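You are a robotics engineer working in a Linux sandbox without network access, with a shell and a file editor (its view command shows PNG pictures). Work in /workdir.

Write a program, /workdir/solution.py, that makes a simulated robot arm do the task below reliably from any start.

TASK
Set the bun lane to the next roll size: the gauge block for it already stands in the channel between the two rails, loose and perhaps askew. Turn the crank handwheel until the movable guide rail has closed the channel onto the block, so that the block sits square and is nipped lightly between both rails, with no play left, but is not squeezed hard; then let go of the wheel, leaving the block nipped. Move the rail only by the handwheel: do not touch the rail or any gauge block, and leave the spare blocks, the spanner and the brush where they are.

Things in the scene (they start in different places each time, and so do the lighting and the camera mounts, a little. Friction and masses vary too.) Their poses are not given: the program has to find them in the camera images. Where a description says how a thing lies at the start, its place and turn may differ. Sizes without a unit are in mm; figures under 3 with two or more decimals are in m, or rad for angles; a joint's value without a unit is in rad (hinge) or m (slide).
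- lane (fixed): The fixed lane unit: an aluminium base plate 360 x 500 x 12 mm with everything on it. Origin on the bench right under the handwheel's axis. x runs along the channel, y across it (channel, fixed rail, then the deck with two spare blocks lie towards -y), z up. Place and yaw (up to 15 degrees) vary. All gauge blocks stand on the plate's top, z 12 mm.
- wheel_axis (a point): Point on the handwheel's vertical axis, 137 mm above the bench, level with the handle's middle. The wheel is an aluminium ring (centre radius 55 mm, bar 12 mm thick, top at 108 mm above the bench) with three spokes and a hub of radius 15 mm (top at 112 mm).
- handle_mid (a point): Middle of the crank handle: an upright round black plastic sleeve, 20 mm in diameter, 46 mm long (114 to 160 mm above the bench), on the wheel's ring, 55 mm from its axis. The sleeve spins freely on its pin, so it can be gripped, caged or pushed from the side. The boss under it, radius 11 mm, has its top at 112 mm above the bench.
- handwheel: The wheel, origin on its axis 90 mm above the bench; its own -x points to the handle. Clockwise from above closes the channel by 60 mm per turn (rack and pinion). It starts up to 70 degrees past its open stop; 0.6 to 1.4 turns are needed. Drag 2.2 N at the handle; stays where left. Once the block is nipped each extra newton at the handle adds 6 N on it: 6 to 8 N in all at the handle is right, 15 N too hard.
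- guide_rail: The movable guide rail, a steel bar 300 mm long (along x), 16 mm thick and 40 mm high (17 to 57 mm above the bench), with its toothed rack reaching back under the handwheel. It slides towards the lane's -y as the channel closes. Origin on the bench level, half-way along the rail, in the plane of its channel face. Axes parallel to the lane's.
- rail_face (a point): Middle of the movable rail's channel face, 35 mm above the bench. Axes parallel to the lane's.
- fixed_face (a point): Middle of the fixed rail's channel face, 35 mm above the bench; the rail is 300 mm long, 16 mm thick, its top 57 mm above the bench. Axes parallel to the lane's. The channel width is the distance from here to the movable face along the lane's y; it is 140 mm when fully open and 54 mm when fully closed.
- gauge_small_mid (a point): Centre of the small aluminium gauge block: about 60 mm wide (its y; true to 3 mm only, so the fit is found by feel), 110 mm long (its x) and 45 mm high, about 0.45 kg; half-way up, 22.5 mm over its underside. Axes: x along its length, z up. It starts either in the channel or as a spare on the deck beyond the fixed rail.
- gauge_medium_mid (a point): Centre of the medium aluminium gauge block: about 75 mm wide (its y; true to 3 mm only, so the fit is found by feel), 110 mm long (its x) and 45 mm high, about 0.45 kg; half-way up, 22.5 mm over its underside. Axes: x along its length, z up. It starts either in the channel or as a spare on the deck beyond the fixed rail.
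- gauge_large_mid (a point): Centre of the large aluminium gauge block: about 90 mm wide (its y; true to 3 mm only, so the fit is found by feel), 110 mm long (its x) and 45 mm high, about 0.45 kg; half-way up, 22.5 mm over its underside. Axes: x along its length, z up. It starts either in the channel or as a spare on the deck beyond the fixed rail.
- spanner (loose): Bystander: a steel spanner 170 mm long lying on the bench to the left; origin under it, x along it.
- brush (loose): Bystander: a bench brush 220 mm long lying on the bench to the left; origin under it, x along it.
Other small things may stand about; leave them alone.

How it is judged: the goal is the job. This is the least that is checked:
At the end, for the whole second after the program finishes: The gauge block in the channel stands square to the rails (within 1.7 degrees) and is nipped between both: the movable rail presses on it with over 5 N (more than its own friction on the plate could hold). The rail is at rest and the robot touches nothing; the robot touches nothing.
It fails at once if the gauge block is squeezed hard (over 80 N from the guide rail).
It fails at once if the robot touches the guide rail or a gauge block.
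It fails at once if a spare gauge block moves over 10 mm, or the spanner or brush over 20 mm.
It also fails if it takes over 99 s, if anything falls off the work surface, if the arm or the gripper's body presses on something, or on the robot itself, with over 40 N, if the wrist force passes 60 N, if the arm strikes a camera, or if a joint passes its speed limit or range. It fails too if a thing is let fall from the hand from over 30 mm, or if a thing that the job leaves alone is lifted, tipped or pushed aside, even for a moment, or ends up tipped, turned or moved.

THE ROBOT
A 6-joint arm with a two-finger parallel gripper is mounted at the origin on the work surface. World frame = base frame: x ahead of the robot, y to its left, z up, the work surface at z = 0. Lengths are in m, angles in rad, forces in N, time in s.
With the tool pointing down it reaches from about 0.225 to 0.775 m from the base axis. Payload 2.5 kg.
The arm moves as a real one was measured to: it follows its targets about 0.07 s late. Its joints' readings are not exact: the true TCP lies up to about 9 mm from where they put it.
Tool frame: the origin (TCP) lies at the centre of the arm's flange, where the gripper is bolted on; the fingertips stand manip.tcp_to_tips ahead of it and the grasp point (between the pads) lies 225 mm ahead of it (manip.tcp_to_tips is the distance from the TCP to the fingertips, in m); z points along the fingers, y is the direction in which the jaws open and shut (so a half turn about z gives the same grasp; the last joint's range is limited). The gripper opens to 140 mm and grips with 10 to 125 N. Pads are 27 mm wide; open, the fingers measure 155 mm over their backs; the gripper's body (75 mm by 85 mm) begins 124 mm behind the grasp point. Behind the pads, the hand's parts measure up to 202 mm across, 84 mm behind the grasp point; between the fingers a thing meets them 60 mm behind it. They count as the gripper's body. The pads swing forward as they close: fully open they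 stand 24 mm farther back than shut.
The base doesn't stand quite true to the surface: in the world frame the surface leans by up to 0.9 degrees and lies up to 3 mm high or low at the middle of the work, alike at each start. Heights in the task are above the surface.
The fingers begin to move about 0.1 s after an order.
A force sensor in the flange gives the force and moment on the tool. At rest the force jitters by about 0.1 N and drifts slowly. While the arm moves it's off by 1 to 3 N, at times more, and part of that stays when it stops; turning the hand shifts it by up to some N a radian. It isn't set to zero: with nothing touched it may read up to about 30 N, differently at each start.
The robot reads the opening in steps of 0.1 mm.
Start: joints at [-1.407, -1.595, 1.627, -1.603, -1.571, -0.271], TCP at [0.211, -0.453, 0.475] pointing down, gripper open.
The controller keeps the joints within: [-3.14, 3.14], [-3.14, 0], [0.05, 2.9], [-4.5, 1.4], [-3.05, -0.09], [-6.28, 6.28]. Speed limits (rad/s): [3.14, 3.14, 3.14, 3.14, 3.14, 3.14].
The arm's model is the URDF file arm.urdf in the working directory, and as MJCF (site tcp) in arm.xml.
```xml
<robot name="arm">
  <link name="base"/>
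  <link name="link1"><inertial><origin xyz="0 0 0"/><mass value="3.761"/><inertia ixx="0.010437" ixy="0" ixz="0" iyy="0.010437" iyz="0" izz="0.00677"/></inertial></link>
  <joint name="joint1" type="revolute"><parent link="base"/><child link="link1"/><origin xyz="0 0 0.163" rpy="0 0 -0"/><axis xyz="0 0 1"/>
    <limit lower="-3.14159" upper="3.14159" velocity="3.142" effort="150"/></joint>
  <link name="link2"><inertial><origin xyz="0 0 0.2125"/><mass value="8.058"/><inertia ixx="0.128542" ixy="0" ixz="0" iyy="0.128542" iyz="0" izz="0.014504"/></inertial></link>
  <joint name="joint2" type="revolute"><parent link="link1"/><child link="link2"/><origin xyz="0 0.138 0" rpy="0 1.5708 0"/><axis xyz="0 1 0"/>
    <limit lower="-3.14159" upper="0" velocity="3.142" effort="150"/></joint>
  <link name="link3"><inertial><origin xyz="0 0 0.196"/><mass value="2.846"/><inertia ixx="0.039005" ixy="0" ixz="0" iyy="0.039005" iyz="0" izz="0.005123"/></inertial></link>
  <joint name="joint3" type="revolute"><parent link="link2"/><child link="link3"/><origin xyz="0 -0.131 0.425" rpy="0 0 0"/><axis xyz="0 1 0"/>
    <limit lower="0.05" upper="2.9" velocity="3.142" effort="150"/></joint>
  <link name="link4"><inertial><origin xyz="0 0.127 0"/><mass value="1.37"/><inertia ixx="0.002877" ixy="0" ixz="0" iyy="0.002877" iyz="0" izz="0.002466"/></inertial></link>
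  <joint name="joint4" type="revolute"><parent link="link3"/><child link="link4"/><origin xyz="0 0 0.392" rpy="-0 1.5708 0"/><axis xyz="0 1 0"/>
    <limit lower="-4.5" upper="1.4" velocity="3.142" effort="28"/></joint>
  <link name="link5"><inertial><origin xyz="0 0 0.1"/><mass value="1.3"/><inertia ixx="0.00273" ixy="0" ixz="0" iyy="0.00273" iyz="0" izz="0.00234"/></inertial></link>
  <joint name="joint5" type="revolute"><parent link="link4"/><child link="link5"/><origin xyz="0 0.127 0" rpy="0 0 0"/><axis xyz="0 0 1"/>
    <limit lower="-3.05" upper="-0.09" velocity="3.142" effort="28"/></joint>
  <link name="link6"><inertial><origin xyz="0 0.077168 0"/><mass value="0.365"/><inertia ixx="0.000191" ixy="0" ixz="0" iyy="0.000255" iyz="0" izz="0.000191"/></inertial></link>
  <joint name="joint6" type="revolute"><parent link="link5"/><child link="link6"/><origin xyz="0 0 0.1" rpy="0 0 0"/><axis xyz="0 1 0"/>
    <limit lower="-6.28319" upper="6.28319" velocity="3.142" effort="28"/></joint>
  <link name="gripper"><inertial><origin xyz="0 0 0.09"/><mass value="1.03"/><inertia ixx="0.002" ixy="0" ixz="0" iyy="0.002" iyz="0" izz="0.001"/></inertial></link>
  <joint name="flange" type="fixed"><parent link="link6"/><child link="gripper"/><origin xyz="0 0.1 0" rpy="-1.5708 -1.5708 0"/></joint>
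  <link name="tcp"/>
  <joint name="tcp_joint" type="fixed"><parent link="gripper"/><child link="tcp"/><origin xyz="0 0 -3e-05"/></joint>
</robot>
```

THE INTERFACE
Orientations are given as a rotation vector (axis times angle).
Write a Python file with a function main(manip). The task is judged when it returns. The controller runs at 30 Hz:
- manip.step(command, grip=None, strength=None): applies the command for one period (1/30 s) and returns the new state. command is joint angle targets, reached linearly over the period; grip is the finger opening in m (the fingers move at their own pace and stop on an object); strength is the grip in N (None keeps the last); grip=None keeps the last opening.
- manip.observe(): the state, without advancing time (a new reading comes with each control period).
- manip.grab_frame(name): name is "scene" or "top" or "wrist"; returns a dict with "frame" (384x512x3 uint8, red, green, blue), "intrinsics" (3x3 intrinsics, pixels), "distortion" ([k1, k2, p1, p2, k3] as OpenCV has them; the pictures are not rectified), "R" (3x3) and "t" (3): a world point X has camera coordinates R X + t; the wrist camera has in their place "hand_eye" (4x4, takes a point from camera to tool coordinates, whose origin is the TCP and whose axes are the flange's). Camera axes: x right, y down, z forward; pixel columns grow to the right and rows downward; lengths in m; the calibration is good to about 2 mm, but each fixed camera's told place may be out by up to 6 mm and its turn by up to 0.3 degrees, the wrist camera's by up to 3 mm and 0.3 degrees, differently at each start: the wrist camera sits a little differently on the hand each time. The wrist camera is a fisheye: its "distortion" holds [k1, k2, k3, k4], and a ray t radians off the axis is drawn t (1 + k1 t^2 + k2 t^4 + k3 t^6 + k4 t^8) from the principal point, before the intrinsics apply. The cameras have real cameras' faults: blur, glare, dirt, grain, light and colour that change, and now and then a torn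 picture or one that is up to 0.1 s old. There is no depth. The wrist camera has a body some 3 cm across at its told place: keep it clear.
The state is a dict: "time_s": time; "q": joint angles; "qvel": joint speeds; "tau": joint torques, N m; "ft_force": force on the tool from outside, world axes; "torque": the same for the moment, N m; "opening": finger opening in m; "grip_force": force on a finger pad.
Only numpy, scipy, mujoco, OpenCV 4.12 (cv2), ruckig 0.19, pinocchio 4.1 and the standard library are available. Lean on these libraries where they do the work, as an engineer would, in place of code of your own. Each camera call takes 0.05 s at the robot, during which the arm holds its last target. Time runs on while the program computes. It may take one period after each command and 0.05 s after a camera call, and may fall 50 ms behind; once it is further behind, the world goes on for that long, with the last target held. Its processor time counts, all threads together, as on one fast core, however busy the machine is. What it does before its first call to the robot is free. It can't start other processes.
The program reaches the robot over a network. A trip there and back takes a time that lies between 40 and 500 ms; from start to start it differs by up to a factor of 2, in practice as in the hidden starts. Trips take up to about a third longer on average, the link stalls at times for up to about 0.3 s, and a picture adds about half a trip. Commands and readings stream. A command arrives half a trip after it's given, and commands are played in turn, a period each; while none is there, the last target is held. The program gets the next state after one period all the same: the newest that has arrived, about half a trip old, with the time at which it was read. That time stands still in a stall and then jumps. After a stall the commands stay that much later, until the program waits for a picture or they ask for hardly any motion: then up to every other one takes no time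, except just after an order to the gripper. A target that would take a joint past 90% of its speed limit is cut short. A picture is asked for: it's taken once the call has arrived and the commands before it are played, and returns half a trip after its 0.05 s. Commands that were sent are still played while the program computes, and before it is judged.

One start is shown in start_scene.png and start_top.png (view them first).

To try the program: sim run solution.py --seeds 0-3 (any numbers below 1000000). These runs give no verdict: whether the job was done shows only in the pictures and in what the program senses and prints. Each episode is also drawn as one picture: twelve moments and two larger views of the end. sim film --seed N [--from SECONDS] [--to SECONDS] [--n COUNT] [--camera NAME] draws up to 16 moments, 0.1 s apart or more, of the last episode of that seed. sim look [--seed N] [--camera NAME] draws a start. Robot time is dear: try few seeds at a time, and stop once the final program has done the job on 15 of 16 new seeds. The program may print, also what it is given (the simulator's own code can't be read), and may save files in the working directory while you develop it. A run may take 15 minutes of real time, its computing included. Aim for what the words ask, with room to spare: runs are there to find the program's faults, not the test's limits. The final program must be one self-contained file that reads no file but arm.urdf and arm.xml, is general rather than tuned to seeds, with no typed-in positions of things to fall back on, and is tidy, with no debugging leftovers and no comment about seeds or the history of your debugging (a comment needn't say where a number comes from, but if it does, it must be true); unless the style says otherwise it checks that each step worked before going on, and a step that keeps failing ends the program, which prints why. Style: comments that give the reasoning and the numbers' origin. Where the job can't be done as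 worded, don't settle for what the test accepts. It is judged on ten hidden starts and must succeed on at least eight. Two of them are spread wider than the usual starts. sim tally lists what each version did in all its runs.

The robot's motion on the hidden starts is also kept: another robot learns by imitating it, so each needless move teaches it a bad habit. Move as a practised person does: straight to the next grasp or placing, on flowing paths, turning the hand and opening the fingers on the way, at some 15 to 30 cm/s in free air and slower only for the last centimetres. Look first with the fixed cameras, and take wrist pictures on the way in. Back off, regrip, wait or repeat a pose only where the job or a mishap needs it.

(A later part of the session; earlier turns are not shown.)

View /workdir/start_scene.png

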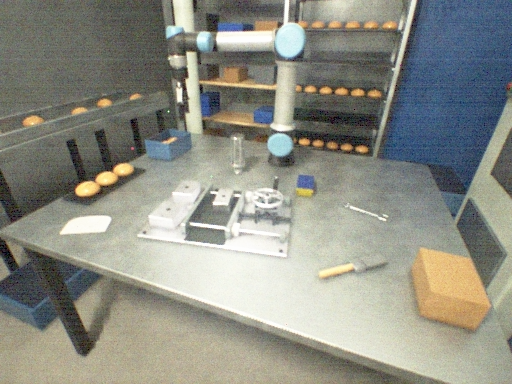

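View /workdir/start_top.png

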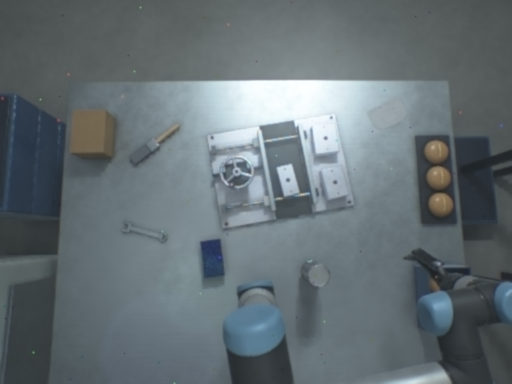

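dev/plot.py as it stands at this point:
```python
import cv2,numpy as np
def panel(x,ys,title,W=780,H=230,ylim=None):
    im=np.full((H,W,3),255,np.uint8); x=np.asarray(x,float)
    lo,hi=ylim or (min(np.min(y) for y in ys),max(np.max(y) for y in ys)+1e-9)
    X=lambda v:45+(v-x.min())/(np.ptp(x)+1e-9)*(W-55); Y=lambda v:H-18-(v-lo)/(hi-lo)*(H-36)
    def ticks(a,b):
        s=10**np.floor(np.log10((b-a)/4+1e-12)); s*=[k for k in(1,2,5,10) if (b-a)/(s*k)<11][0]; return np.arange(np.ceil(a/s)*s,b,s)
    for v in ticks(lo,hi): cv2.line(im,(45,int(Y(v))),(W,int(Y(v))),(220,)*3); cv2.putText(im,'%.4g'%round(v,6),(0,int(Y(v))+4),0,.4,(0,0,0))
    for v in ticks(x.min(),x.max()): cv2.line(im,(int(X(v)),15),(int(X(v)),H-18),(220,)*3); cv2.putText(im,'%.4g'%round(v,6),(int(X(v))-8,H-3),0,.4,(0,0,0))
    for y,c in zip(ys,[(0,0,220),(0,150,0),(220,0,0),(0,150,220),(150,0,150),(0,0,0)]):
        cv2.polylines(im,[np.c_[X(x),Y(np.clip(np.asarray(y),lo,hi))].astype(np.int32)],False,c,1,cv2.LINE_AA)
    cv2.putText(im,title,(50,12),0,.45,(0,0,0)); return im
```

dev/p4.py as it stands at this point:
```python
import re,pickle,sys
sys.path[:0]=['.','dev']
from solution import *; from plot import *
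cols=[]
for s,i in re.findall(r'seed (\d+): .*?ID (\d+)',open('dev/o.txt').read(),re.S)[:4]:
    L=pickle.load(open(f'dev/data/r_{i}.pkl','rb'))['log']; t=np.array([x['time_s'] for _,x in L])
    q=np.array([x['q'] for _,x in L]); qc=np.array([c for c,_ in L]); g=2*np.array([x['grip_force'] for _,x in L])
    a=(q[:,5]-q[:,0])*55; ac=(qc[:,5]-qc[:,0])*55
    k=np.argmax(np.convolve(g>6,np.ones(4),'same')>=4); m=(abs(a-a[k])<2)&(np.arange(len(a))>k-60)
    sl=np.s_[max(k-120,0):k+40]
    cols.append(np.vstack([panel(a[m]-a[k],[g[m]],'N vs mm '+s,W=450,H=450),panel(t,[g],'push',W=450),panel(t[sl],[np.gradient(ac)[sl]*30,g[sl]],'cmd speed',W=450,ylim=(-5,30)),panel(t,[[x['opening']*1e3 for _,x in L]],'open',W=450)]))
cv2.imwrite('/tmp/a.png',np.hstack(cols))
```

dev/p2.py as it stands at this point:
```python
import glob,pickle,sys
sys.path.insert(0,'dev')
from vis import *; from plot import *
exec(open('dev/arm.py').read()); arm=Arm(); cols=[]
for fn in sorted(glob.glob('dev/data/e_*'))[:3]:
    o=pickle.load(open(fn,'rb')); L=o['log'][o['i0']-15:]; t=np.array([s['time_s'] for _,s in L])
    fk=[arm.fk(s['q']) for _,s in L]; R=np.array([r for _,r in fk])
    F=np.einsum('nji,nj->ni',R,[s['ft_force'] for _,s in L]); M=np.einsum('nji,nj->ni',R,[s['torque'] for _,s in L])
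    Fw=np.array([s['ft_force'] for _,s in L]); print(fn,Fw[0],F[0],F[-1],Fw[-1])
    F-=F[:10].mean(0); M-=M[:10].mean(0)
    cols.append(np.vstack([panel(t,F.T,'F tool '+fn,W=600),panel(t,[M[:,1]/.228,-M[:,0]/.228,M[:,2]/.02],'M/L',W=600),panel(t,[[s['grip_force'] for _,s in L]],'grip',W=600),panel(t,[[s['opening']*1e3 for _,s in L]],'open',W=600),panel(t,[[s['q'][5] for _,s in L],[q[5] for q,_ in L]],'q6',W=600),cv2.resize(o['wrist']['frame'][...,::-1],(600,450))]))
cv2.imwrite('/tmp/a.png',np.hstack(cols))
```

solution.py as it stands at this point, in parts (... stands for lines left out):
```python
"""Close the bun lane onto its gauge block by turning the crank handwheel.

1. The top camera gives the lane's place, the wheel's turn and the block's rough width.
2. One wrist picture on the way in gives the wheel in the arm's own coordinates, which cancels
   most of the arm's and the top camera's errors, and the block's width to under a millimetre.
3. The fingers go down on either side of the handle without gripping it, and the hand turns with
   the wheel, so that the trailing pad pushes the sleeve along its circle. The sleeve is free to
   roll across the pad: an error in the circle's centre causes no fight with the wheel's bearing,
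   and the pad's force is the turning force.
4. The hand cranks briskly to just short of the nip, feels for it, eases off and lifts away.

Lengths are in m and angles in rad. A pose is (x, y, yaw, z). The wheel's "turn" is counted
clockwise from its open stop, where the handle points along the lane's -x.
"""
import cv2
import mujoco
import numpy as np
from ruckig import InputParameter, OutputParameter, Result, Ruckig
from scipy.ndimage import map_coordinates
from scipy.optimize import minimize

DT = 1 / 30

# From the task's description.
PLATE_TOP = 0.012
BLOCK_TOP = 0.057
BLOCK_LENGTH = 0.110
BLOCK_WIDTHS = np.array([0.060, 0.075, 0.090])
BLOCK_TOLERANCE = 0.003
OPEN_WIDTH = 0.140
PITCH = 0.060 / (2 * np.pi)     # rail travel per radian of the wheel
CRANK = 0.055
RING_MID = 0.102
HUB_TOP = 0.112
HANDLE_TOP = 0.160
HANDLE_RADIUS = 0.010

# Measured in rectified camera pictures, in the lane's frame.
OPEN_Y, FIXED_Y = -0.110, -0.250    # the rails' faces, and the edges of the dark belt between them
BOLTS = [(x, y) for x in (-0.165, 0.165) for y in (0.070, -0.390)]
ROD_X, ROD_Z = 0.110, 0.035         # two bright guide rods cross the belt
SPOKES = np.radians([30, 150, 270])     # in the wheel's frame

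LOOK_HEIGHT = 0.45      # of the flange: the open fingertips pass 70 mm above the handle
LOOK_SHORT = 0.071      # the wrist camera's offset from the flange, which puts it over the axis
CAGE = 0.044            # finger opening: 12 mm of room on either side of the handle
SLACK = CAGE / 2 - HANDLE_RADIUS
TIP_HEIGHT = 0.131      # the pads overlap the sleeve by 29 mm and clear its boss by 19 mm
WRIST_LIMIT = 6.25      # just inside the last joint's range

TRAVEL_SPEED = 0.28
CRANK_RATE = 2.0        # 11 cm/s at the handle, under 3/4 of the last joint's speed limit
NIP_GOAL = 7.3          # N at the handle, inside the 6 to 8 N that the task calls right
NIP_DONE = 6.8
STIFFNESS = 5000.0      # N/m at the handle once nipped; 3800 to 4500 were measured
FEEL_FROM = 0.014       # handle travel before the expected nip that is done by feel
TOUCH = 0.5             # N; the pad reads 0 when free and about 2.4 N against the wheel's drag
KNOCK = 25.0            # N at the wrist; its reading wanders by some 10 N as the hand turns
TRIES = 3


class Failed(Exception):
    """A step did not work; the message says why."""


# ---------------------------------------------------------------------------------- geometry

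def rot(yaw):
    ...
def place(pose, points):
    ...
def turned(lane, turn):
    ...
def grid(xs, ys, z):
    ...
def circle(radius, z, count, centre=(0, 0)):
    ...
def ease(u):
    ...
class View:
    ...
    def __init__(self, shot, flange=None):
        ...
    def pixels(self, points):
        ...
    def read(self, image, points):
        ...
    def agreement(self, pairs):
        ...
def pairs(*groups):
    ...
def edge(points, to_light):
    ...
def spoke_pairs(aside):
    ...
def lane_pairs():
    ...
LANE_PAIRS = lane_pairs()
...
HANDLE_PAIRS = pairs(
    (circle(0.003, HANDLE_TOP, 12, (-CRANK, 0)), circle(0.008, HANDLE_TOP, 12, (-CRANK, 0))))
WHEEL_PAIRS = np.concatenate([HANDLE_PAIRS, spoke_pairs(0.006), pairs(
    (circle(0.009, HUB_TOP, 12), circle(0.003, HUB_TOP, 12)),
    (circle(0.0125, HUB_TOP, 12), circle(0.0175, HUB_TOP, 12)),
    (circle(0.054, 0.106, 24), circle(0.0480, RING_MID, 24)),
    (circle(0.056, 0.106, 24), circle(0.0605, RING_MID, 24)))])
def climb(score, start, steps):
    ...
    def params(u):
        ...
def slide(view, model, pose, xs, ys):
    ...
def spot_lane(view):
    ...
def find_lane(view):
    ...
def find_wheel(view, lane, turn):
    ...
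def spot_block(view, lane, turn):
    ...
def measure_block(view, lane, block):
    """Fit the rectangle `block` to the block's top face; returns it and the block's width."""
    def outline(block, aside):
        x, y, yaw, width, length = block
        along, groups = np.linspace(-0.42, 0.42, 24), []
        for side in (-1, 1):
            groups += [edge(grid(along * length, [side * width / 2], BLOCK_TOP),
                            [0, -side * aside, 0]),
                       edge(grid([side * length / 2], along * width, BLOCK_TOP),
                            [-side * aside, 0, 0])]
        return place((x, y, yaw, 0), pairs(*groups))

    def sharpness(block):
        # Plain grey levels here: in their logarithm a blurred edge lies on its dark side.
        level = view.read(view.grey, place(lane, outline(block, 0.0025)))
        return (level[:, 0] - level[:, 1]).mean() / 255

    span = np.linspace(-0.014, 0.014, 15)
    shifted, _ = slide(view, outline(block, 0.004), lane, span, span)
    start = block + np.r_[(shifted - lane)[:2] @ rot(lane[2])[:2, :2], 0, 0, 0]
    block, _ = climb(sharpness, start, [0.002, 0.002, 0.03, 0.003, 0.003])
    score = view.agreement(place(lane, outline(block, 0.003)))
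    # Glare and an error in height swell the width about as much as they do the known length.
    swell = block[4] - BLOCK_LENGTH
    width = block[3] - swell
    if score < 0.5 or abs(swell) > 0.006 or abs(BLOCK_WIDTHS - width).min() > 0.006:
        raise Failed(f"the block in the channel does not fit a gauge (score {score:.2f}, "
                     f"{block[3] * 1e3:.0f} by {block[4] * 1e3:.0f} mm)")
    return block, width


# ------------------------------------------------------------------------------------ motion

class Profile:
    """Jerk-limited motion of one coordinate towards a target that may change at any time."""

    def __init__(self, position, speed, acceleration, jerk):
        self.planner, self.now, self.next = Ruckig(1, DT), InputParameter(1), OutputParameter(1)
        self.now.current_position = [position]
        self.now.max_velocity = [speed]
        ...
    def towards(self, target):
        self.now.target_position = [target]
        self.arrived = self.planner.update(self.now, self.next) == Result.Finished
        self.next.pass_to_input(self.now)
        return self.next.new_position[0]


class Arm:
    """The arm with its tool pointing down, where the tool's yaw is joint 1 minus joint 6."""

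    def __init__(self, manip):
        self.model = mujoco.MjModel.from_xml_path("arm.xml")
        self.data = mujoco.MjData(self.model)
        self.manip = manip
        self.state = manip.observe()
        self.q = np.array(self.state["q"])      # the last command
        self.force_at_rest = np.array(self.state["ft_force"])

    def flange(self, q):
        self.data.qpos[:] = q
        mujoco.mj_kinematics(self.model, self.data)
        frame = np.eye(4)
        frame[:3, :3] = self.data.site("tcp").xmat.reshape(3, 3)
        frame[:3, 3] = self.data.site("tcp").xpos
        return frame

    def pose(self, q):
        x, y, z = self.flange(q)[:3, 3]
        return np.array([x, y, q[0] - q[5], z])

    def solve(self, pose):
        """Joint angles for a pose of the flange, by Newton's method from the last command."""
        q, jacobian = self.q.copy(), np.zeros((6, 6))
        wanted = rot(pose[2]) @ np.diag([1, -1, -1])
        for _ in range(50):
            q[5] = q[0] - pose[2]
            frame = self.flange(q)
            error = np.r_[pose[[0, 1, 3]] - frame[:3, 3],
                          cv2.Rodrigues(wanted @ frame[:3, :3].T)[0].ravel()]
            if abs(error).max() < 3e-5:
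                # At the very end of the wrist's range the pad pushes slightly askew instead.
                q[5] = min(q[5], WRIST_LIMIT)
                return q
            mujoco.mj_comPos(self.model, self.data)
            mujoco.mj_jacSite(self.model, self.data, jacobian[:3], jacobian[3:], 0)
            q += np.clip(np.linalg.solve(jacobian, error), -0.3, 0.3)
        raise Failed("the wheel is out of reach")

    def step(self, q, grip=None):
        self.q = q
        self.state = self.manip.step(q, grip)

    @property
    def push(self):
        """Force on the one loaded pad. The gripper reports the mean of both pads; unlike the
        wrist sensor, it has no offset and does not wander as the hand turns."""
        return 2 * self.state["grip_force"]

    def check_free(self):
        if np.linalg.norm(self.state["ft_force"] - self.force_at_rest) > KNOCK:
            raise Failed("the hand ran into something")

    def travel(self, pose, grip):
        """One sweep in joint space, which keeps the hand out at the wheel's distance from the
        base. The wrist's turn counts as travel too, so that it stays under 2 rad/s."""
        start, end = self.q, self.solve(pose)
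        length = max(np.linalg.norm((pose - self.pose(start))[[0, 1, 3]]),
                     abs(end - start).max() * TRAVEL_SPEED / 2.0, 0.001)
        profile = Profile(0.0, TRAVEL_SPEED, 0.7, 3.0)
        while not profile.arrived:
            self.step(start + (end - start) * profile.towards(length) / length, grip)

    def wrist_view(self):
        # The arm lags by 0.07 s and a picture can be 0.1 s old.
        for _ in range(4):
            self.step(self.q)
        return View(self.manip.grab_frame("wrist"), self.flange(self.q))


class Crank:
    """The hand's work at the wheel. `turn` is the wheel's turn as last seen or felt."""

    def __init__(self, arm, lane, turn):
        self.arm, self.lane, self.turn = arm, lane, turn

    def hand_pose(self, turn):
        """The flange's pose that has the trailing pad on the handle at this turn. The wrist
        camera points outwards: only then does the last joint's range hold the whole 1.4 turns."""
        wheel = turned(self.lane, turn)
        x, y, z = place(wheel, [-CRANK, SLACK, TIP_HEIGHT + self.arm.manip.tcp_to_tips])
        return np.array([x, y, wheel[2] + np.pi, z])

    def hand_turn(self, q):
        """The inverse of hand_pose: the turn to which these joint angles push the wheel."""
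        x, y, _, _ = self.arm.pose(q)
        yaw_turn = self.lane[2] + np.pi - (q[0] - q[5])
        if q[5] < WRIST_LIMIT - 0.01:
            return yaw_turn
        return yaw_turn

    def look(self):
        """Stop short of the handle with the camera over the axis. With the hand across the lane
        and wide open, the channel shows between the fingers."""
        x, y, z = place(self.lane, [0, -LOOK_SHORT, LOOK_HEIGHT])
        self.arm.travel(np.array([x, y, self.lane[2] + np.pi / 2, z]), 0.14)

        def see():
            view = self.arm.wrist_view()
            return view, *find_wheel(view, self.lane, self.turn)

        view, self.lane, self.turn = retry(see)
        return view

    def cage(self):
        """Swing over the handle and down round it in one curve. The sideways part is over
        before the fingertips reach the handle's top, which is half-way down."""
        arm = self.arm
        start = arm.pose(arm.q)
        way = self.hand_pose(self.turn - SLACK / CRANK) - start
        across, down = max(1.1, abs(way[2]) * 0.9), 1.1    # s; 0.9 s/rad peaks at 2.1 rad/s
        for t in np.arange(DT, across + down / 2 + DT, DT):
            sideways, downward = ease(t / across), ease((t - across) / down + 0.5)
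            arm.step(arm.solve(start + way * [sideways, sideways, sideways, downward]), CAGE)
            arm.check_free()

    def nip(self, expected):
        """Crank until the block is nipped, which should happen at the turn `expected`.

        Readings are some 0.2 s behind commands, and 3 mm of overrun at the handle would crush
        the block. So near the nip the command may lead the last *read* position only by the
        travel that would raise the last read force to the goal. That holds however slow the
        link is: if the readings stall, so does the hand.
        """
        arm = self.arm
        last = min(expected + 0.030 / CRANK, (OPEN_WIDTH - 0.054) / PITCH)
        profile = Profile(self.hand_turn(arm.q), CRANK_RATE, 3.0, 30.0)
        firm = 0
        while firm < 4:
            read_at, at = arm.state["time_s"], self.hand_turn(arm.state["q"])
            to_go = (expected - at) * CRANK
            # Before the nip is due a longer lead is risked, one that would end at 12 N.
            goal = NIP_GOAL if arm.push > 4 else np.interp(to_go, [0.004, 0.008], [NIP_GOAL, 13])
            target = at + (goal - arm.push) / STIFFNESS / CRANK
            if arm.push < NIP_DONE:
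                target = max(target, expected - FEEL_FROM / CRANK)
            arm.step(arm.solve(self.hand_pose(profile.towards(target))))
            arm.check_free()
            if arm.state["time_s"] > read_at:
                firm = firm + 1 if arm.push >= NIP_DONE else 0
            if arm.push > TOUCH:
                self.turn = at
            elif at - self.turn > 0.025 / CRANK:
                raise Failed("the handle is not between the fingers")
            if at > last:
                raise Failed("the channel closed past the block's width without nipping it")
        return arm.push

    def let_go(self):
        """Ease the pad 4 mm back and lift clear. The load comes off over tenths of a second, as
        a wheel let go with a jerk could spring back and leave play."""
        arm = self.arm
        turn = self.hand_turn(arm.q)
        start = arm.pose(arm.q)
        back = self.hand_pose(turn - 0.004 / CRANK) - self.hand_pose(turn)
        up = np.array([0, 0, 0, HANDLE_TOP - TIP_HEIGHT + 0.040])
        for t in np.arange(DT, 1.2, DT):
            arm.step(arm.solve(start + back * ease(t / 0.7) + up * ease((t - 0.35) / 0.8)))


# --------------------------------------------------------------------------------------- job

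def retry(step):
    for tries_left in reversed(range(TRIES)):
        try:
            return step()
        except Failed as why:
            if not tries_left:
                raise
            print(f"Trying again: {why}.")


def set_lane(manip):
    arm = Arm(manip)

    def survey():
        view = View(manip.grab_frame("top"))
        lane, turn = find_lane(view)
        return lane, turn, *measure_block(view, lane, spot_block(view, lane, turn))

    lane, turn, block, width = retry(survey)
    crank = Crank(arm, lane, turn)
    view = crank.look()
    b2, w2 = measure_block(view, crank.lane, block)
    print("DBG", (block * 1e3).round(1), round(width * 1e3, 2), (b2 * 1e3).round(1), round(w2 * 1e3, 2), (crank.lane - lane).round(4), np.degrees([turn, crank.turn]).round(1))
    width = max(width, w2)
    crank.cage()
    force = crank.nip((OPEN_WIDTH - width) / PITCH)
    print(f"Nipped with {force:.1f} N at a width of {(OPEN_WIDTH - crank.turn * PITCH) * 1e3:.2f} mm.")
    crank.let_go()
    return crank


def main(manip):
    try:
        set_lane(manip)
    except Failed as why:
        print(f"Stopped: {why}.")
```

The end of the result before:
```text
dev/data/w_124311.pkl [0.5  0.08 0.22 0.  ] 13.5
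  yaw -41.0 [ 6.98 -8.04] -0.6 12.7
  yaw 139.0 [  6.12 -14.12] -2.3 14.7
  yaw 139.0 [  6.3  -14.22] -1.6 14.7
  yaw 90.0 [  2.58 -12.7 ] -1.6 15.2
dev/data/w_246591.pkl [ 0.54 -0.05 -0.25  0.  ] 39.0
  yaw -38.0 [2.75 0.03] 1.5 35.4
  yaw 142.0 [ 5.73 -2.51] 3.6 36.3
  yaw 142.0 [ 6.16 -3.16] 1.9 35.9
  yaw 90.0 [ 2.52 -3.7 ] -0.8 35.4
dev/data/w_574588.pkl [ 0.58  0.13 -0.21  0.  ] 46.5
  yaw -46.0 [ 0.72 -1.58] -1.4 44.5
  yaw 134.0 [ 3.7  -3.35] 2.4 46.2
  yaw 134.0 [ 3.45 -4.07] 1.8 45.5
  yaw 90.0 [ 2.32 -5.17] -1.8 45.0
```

```bash
cd /workdir; cat > dev/t4.py <<'E'
import sys,glob,pickle,time,re; sys.path[:0]=['.','dev']
from solution import *; from plot import *
np.set_printoptions(suppress=True,precision=2)
class M:
    def observe(s): return {'q':np.zeros(6),'ft_force':np.zeros(3)}
arm=Arm(M()); cols=[]
for s,i in re.findall(r'seed (\d+): .*?ID (\d+)',open('dev/o.txt').read(),re.S)[:4]:
    o=pickle.load(open(f'dev/data/r_{i}.pkl','rb')); vt=View(o['shots'][0][1]); l0,turn=find_lane(vt); b0,_=measure_block(vt,l0,spot_block(vt,l0,turn))
    _,w,q,qm=o['shots'][1]; v=View(w,arm.flange(q)); lane,turn=find_wheel(v,l0,turn); b,wd=measure_block(v,lane,b0); col=[]
    print(s,(arm.pose(qm)-arm.pose(q))*1e3)
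    for vv,ln,bb in((v,lane,b),(vt,l0,b0)):
        xs=np.arange(-75,75,1/3)*1e-3
        r=vv.read(vv.grey,place(ln,place((*bb[:3],0),grid(xs,xs,BLOCK_TOP)))).reshape(450,450).T
        col+=[cv2.cvtColor(r.astype(np.uint8),cv2.COLOR_GRAY2BGR),panel(xs*1e3,[r[:,130:190].mean(1),r[:,260:320].mean(1),r[220:230].mean(0),r[:,220:230].mean(1)],'%s w %.1f L %.1f'%(s,bb[3]*1e3,bb[4]*1e3),W=450,H=300)]
    cols.append(np.vstack(col))
cv2.imwrite('/tmp/a.png',np.hstack(cols))
E
python dev/t4.py
```

View /tmp/a.png

```text
2 [-0.    0.    0.05  0.  ]
3 [0.01 0.02 0.04 0.02]
4 [ 0.02  0.   -0.01 -0.02]
5 [-0.    0.02  0.01 -0.01]
```

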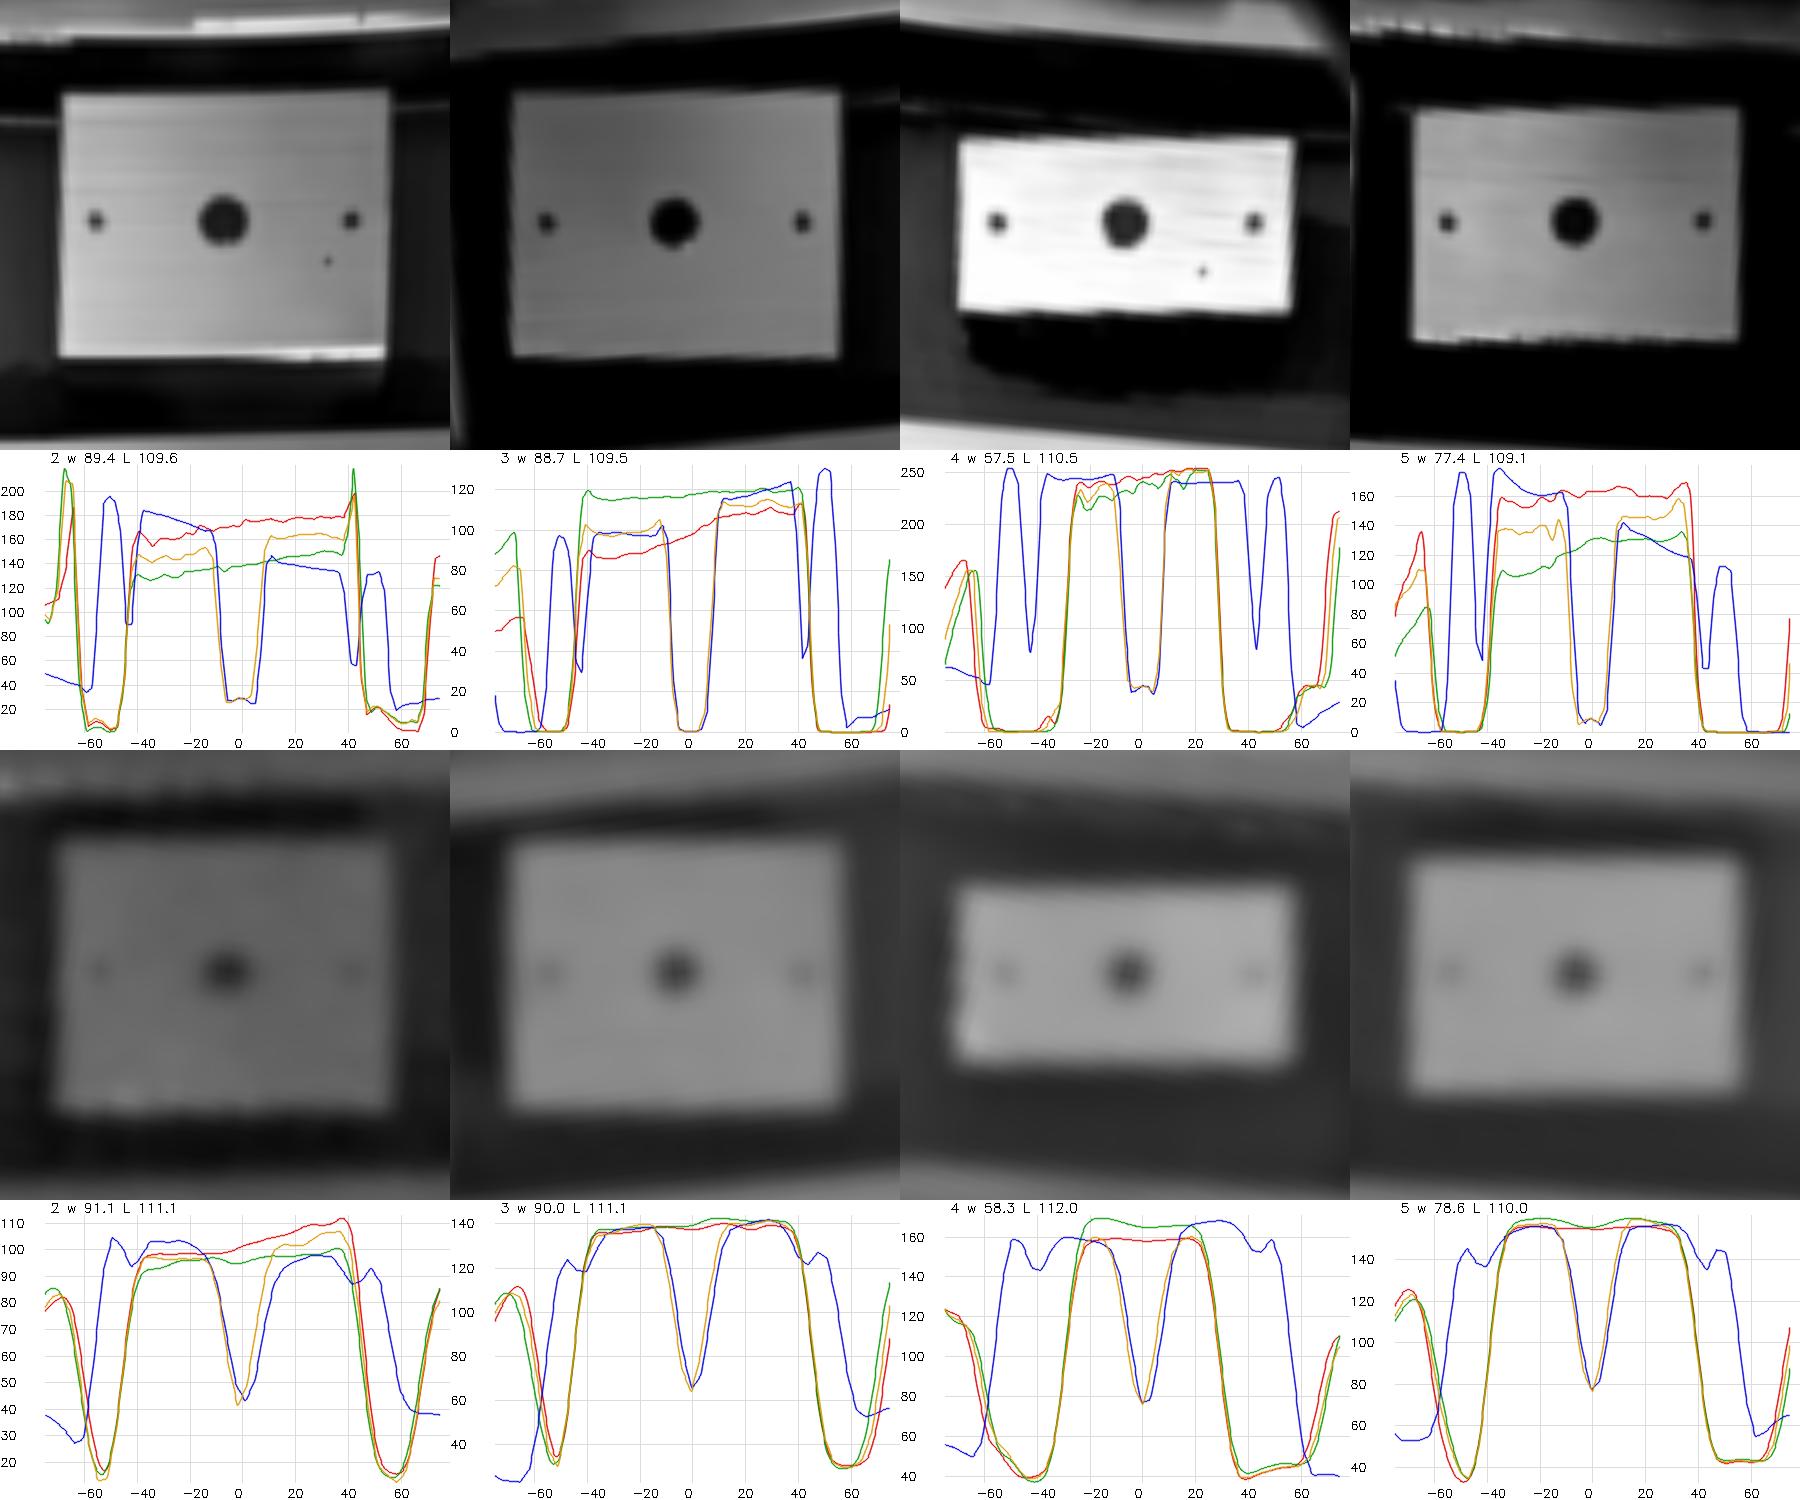

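```bash
cd /workdir; python - <<'E'
s=open('solution.py').read()
def rep(a,b):
    global s
    assert s.count(a)==1,a
    s=s.replace(a,b)
rep("and the block's width to under a millimetre.","and the block's width to a millimetre or two.")
rep("BLOCK_TOLERANCE = 0.003\nOPEN_WIDTH = 0.140\n","BLOCK_TOLERANCE = 0.003\nOPEN_WIDTH = 0.140\n")
a=s.index("LOOK_HEIGHT ="); b=s.index("class Failed")
s=s[:a]+'''# The hand at the wheel.
LOOK_HEIGHT = 0.45      # of the flange: the open fingertips pass 70 mm above the handle
LOOK_SHORT = 0.071      # the wrist camera's offset from the flange, which puts it over the axis
CAGE = 0.044            # finger opening: 12 mm of room on either side of the handle
SLACK = CAGE / 2 - HANDLE_RADIUS
TIP_HEIGHT = 0.131      # the pads overlap the sleeve by about 29 mm and clear its boss by 19 mm
WRIST_LIMIT = 6.2       # just inside the last joint's range
LAST_TURN = (OPEN_WIDTH - 0.055) / PITCH    # narrower than any block, 1 mm short of the end stop

TRAVEL_SPEED = 0.28
CRANK_SPEED = 0.11      # at the handle: 2 rad/s, about 2/3 of the last joint's speed limit
CRANK_ACCELERATION = 0.18
FEEL_SPEED = 0.007
FEEL_FROM = 0.014       # handle travel before the expected nip: allows 2.4 mm of error in width

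# Forces at the handle, in N.
NIP_GOAL = 7.5          # approached from below; the task calls 6 to 8 right
NIP_DONE = 6.6
EARLY_GOAL = 13.0       # what an unexpectedly early nip may reach; the task calls 15 too hard
STIFFNESS = 5000.0      # N/m of hand travel once nipped; about 4400 was measured
TOUCH = 0.5             # the pad reads 0 when free and about 2.4 against the wheel's drag
KNOCK = 22.0            # a quick change of the wrist force; the nip makes less than half of it

TRIES = 3
DEADLINE = 92.0         # s; leaves time to let go within the 99 allowed


'''+s[b:]
rep('''"""Fit the rectangle `block` to the block's top face; returns it and the block's width."""''','''"""Fit the rectangle `block`, (x, y, yaw, width, length), to the block's top face."""''')
a=s.index("    # Glare and an error in height"); b=s.index("        raise Failed(f\"the block in the channel")
s=s[:a]+'''    misfit = max(abs(block[4] - BLOCK_LENGTH), abs(BLOCK_WIDTHS - block[3]).min())
    if score < 0.5 or misfit > 2 * BLOCK_TOLERANCE:
'''+s[b:]
rep("    return block, width\n","    return block\n")
s=s[:s.index("class Profile")]+'''class Arm:
    """The arm with its tool pointing down, where the tool's yaw is joint 1 minus joint 6."""

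    def __init__(self, manip):
        self.model = mujoco.MjModel.from_xml_path("arm.xml")
        self.data = mujoco.MjData(self.model)
        self.manip = manip
        self.state = manip.observe()
        self.q = np.array(self.state["q"])      # the last command
        self.usual_force = self.wrist_force()

    def flange(self, q):
        self.data.qpos[:] = q
        mujoco.mj_kinematics(self.model, self.data)
        frame = np.eye(4)
        frame[:3, :3] = self.data.site("tcp").xmat.reshape(3, 3)
        frame[:3, 3] = self.data.site("tcp").xpos
        return frame

    def pose(self):
        """The flange's commanded pose."""
        x, y, z = self.flange(self.q)[:3, 3]
        return np.array([x, y, self.q[0] - self.q[5], z])

    def solve(self, pose):
        """Joint angles for a pose of the flange, by Newton's method from the last command."""
        q, jacobian = self.q.copy(), np.zeros((6, 6))
        wanted = rot(pose[2]) @ np.diag([1, -1, -1])
        for _ in range(50):
            q[5] = q[0] - pose[2]   # picks the right one of the wrist's whole turns
            frame = self.flange(q)
            error = np.r_[pose[[0, 1, 3]] - frame[:3, 3],
                          cv2.Rodrigues(wanted @ frame[:3, :3].T)[0].ravel()]
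            if abs(error[:3]).max() < 1e-6 and abs(error[3:]).max() < 1e-4:
                return q
            mujoco.mj_comPos(self.model, self.data)
            mujoco.mj_jacSite(self.model, self.data, jacobian[:3], jacobian[3:], 0)
            q += np.clip(np.linalg.solve(jacobian, error), -0.3, 0.3)
        raise Failed("the wheel is out of reach")

    def step(self, q, grip=None):
        self.q = q
        self.state = self.manip.step(q, grip)
        # The sensor's offset wanders as the hand turns; a 2 s average follows it.
        self.usual_force += (self.wrist_force() - self.usual_force) * DT / 2.0

    def wrist_force(self):
        """In the tool's axes, as the sensor's offset turns with the tool."""
        return self.state["ft_force"] @ self.flange(self.state["q"])[:3, :3]

    def push(self):
        """Force on the one loaded pad. The gripper reports the mean of both pads; unlike the
        wrist sensor, it has no offset and does not wander."""
        return 2 * self.state["grip_force"]

    def check_no_knock(self):
        if np.linalg.norm(self.wrist_force() - self.usual_force) > KNOCK:
            raise Failed("the hand ran into something")

    def travel(self, pose, grip):
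        """One sweep in joint space, which keeps the hand out at the wheel's distance from the
        base. A long turn of the wrist slows the sweep, so that no joint passes 2 rad/s."""
        start, end = self.q, self.solve(pose)
        length = max(np.linalg.norm((pose - self.pose())[[0, 1, 3]]),
                     abs(end - start).max() * TRAVEL_SPEED / 2.0, 0.001)
        plan, trajectory = InputParameter(1), Trajectory(1)
        plan.target_position = [length]
        plan.max_velocity, plan.max_acceleration, plan.max_jerk = [TRAVEL_SPEED], [0.7], [3.0]
        Ruckig(1).calculate(plan, trajectory)
        for t in np.arange(DT, trajectory.duration + DT, DT):
            covered = trajectory.at_time(min(t, trajectory.duration))[0][0]
            self.step(start + (end - start) * covered / length, grip)

    def wrist_view(self):
        # Settle first: the arm lags by 0.07 s and a picture can be 0.1 s old.
        for _ in range(4):
            self.step(self.q)
        return View(self.manip.grab_frame("wrist"), self.flange(self.q))


class Crank:
    """The hand's work at the wheel. `turn` is the wheel's turn as last seen or felt."""

    def __init__(self, arm, lane, turn):
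        self.arm, self.lane, self.turn = arm, lane, turn
        # If the wrist's range would run out, the pad pushes a few degrees askew all the way.
        self.askew = 0.0
        self.askew = max(0.0, arm.solve(self.hand_pose(LAST_TURN))[5] - WRIST_LIMIT)

    def hand_pose(self, turn):
        """The flange's pose that has the trailing pad on the handle at this turn. The wrist
        camera points outwards: that way round, the last joint's range holds the 1.4 turns."""
        x, y, z = place(turned(self.lane, turn), [-CRANK, 0, TIP_HEIGHT])
        yaw = self.lane[2] - turn + np.pi + self.askew
        x, y, z = place((x, y, yaw, z), [0, -SLACK, self.arm.manip.tcp_to_tips])
        return np.array([x, y, yaw, z])

    def hand_turn(self, q):
        """The inverse of hand_pose: the turn to which these joint angles push the wheel."""
        return self.lane[2] + np.pi + self.askew - (q[0] - q[5])

    def look(self, block):
        """Stop short of the handle with the camera about over the axis, and correct the wheel's
        pose. With the hand across the lane and wide open, the block shows between the fingers."""
        x, y, z = place(self.lane, [block[0] / 2, -LOOK_SHORT, LOOK_HEIGHT])
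        self.arm.travel(np.array([x, y, self.lane[2] + np.pi / 2, z]), 0.14)

        def see():
            view = self.arm.wrist_view()
            return view, *find_wheel(view, self.lane, self.turn)

        view, self.lane, self.turn = retry(see)
        return view

    def cage(self):
        """Swing over the handle and down round it in one curve. The sideways part is over
        before the fingertips reach the handle's top, a little more than half-way down."""
        arm = self.arm
        start = arm.pose()
        way = self.hand_pose(self.turn - SLACK / CRANK) - start
        across, down = max(1.0, 0.9 * abs(way[2])), 1.1     # s; 0.9 s/rad peaks at 2.1 rad/s
        for t in np.arange(DT, across + down / 2 + DT, DT):
            sideways, downward = ease(t / across), ease((t - across) / down + 0.5)
            arm.step(arm.solve(start + way * [sideways, sideways, sideways, downward]), CAGE)
            arm.check_no_knock()

    def nip(self, width):
        """Crank until the block, seen to be this wide, is nipped; returns the handle's force.

        A command shows in the readings some 0.25 s later, and 3 mm of overrun at the handle
        would squeeze too hard. So near the nip the command may lead the last *read* position
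        only by the travel that would raise the last read force to the goal. That holds however
        slow the link is: if the readings stall, so does the hand.
        Positions here are lengths along the handle's circle.
        """
        arm = self.arm
        expected = (OPEN_WIDTH - width) / PITCH * CRANK
        earliest = expected - FEEL_FROM
        command, speed, firm_readings = self.hand_turn(arm.q) * CRANK, 0.0, 0
        while firm_readings < 4:
            read_at, push = arm.state["time_s"], arm.push()
            reached = self.hand_turn(arm.state["q"]) * CRANK
            if push > TOUCH:
                self.turn = reached / CRANK
            elif reached - self.turn * CRANK > 2 * SLACK:
                raise Failed("the handle is not between the fingers")
            if command > LAST_TURN * CRANK:
                raise Failed("the channel closed without nipping a block")
            if read_at > DEADLINE:
                raise Failed("time ran out")

            # Until the nip is nearly due or begins to be felt, a longer lead saves creeping.
            goal = np.interp(expected - reached, [0.004, 0.008], [NIP_GOAL, EARLY_GOAL])
            limit = reached + ((goal if push < 4 else NIP_GOAL) - push) / STIFFNESS
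            if push < NIP_DONE:
                limit = max(limit, earliest)
            # Braking ends 2 mm early, which lets the readings catch up without a halt.
            to_brake = max(0.0, earliest - 0.002 - command)
            speed = min(CRANK_SPEED, speed + CRANK_ACCELERATION * DT,
                        np.sqrt(FEEL_SPEED ** 2 + 2 * CRANK_ACCELERATION * to_brake),
                        max(0.0, limit - command) / (1.5 * DT))
            command += speed * DT
            arm.step(arm.solve(self.hand_pose(command / CRANK)))
            arm.check_no_knock()
            if arm.state["time_s"] > read_at:
                firm_readings = firm_readings + 1 if arm.push() >= NIP_DONE else 0
        return arm.push()

    def let_go(self):
        """Ease the pad 4 mm back and lift 40 mm clear of the handle. The load, some 2 mm of flex,
        comes off gradually and before the lift: a wheel let go with a jerk could spring back."""
        arm = self.arm
        start, turn = arm.pose(), self.hand_turn(arm.q)
        back = self.hand_pose(turn - 0.004 / CRANK) - self.hand_pose(turn)
        up = np.array([0, 0, 0, HANDLE_TOP - TIP_HEIGHT + 0.040])
        for t in np.arange(DT, 1.2 + DT, DT):
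            arm.step(arm.solve(start + back * ease(t / 0.7) + up * ease((t - 0.4) / 0.8)))


# --------------------------------------------------------------------------------------- job

def retry(step):
    for tries_left in reversed(range(TRIES)):
        try:
            return step()
        except Failed as why:
            if not tries_left:
                raise
            print(f"Trying again: {why}.")


def block_width(wrist_view, lane, block):
    """The width to plan on, given the top camera's `block`. Too wide only costs some slow
    cranking, too narrow would ram the block, so the cameras vouch for each other upwards."""
    try:
        # The blurred top picture makes blocks up to about 3.5 mm too wide.
        return max(measure_block(wrist_view, lane, block)[3], block[3] - 0.003)
    except Failed as why:
        print(f"Going by the top camera alone: {why}.")
        return block[3] + 0.001


def set_lane(manip):
    arm = Arm(manip)

    def survey():
        view = View(manip.grab_frame("top"))
        lane, turn = find_lane(view)
        return lane, turn, measure_block(view, lane, spot_block(view, lane, turn))

    lane, turn, block = retry(survey)
    crank = Crank(arm, lane, turn)
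    view = crank.look(block)
    width = block_width(view, crank.lane, block)

    for tries_left in reversed(range(TRIES)):
        try:
            crank.cage()
            force = crank.nip(width)
            break
        except Failed as why:
            if not tries_left or arm.state["time_s"] > DEADLINE - 15:
                raise
            print(f"Trying again: {why}.")
        finally:
            crank.let_go()
        crank.look(block)

    if arm.push() > TOUCH:
        raise Failed("a pad still touches something")
    # A block stuck 1.7 degrees askew would stop the rail 3.3 mm early.
    felt = OPEN_WIDTH - crank.turn * PITCH
    if felt > width + 0.0025:
        raise Failed(f"the rail met something at {felt * 1e3:.1f} mm, though the block looked "
                     f"{width * 1e3:.1f} mm wide; it may be jammed askew")
    print(f"Block nipped with {force:.1f} N at the handle; it looked {width * 1e3:.1f} mm wide "
          f"and the channel closed to {felt * 1e3:.1f} mm.")


def main(manip):
    try:
        set_lane(manip)
    except Failed as why:
        print(f"Stopped: {why}.")
'''
rep("from ruckig import InputParameter, OutputParameter, Result, Ruckig","from ruckig import InputParameter, Ruckig, Trajectory")
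open('solution.py','w').write(s)
E
cat solution.py dev/wrap.py > dev/run4.py; sim run dev/run4.py --seeds 6,9,11,13 | tee dev/o.txt; python dev/p4.py
```

View /tmp/a.png

```text
seed 6: ran (15.57 s, 0.37 s of it while the program computed)
  peaks (forces smoothed over 0.04 s; joint_speed as a share of its limit): {'wrist_N': 9.12, 'joint_speed': 0.68}
  printed:
    Block nipped with 6.8 N at the handle; it looked 88.7 mm wide and the channel closed to 87.6 mm.
    ID 104014
seed 9: ran (15.69 s, 0.33 s of it while the program computed)
  peaks (forces smoothed over 0.04 s; joint_speed as a share of its limit): {'wrist_N': 8.82, 'joint_speed': 0.71}
  printed:
    Block nipped with 6.8 N at the handle; it looked 59.3 mm wide and the channel closed to 58.0 mm.
    ID 362182
seed 11: ran (14.81 s, 0.25 s of it while the program computed)
  peaks (forces smoothed over 0.04 s; joint_speed as a share of its limit): {'wrist_N': 7.52, 'joint_speed': 0.69}
  printed:
    Block nipped with 6.9 N at the handle; it looked 77.0 mm wide and the channel closed to 76.4 mm.
    ID 511237
seed 13: ran (21.66 s, 0.47 s of it while the program computed)
  peaks (forces smoothed over 0.04 s; joint_speed as a share of its limit): {'wrist_N': 8.12, 'joint_speed': 0.7}
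  printed:
    Going by the top camera alone: the block in the channel does not fit a gauge (score 1.00, 59 by 117 mm).
    Block nipped with 6.9 N at the handle; it looked 60.7 mm wide and the channel closed to 57.9 mm.
    ID 534332
seed 6 drawn, picture: /workdir/pics/film_34_6.png
seed 9 drawn, picture: /workdir/pics/film_34_9.png
seed 11 drawn, picture: /workdir/pics/film_34_11.png
seed 13 drawn, picture: /workdir/pics/film_34_13.png
4 run
```

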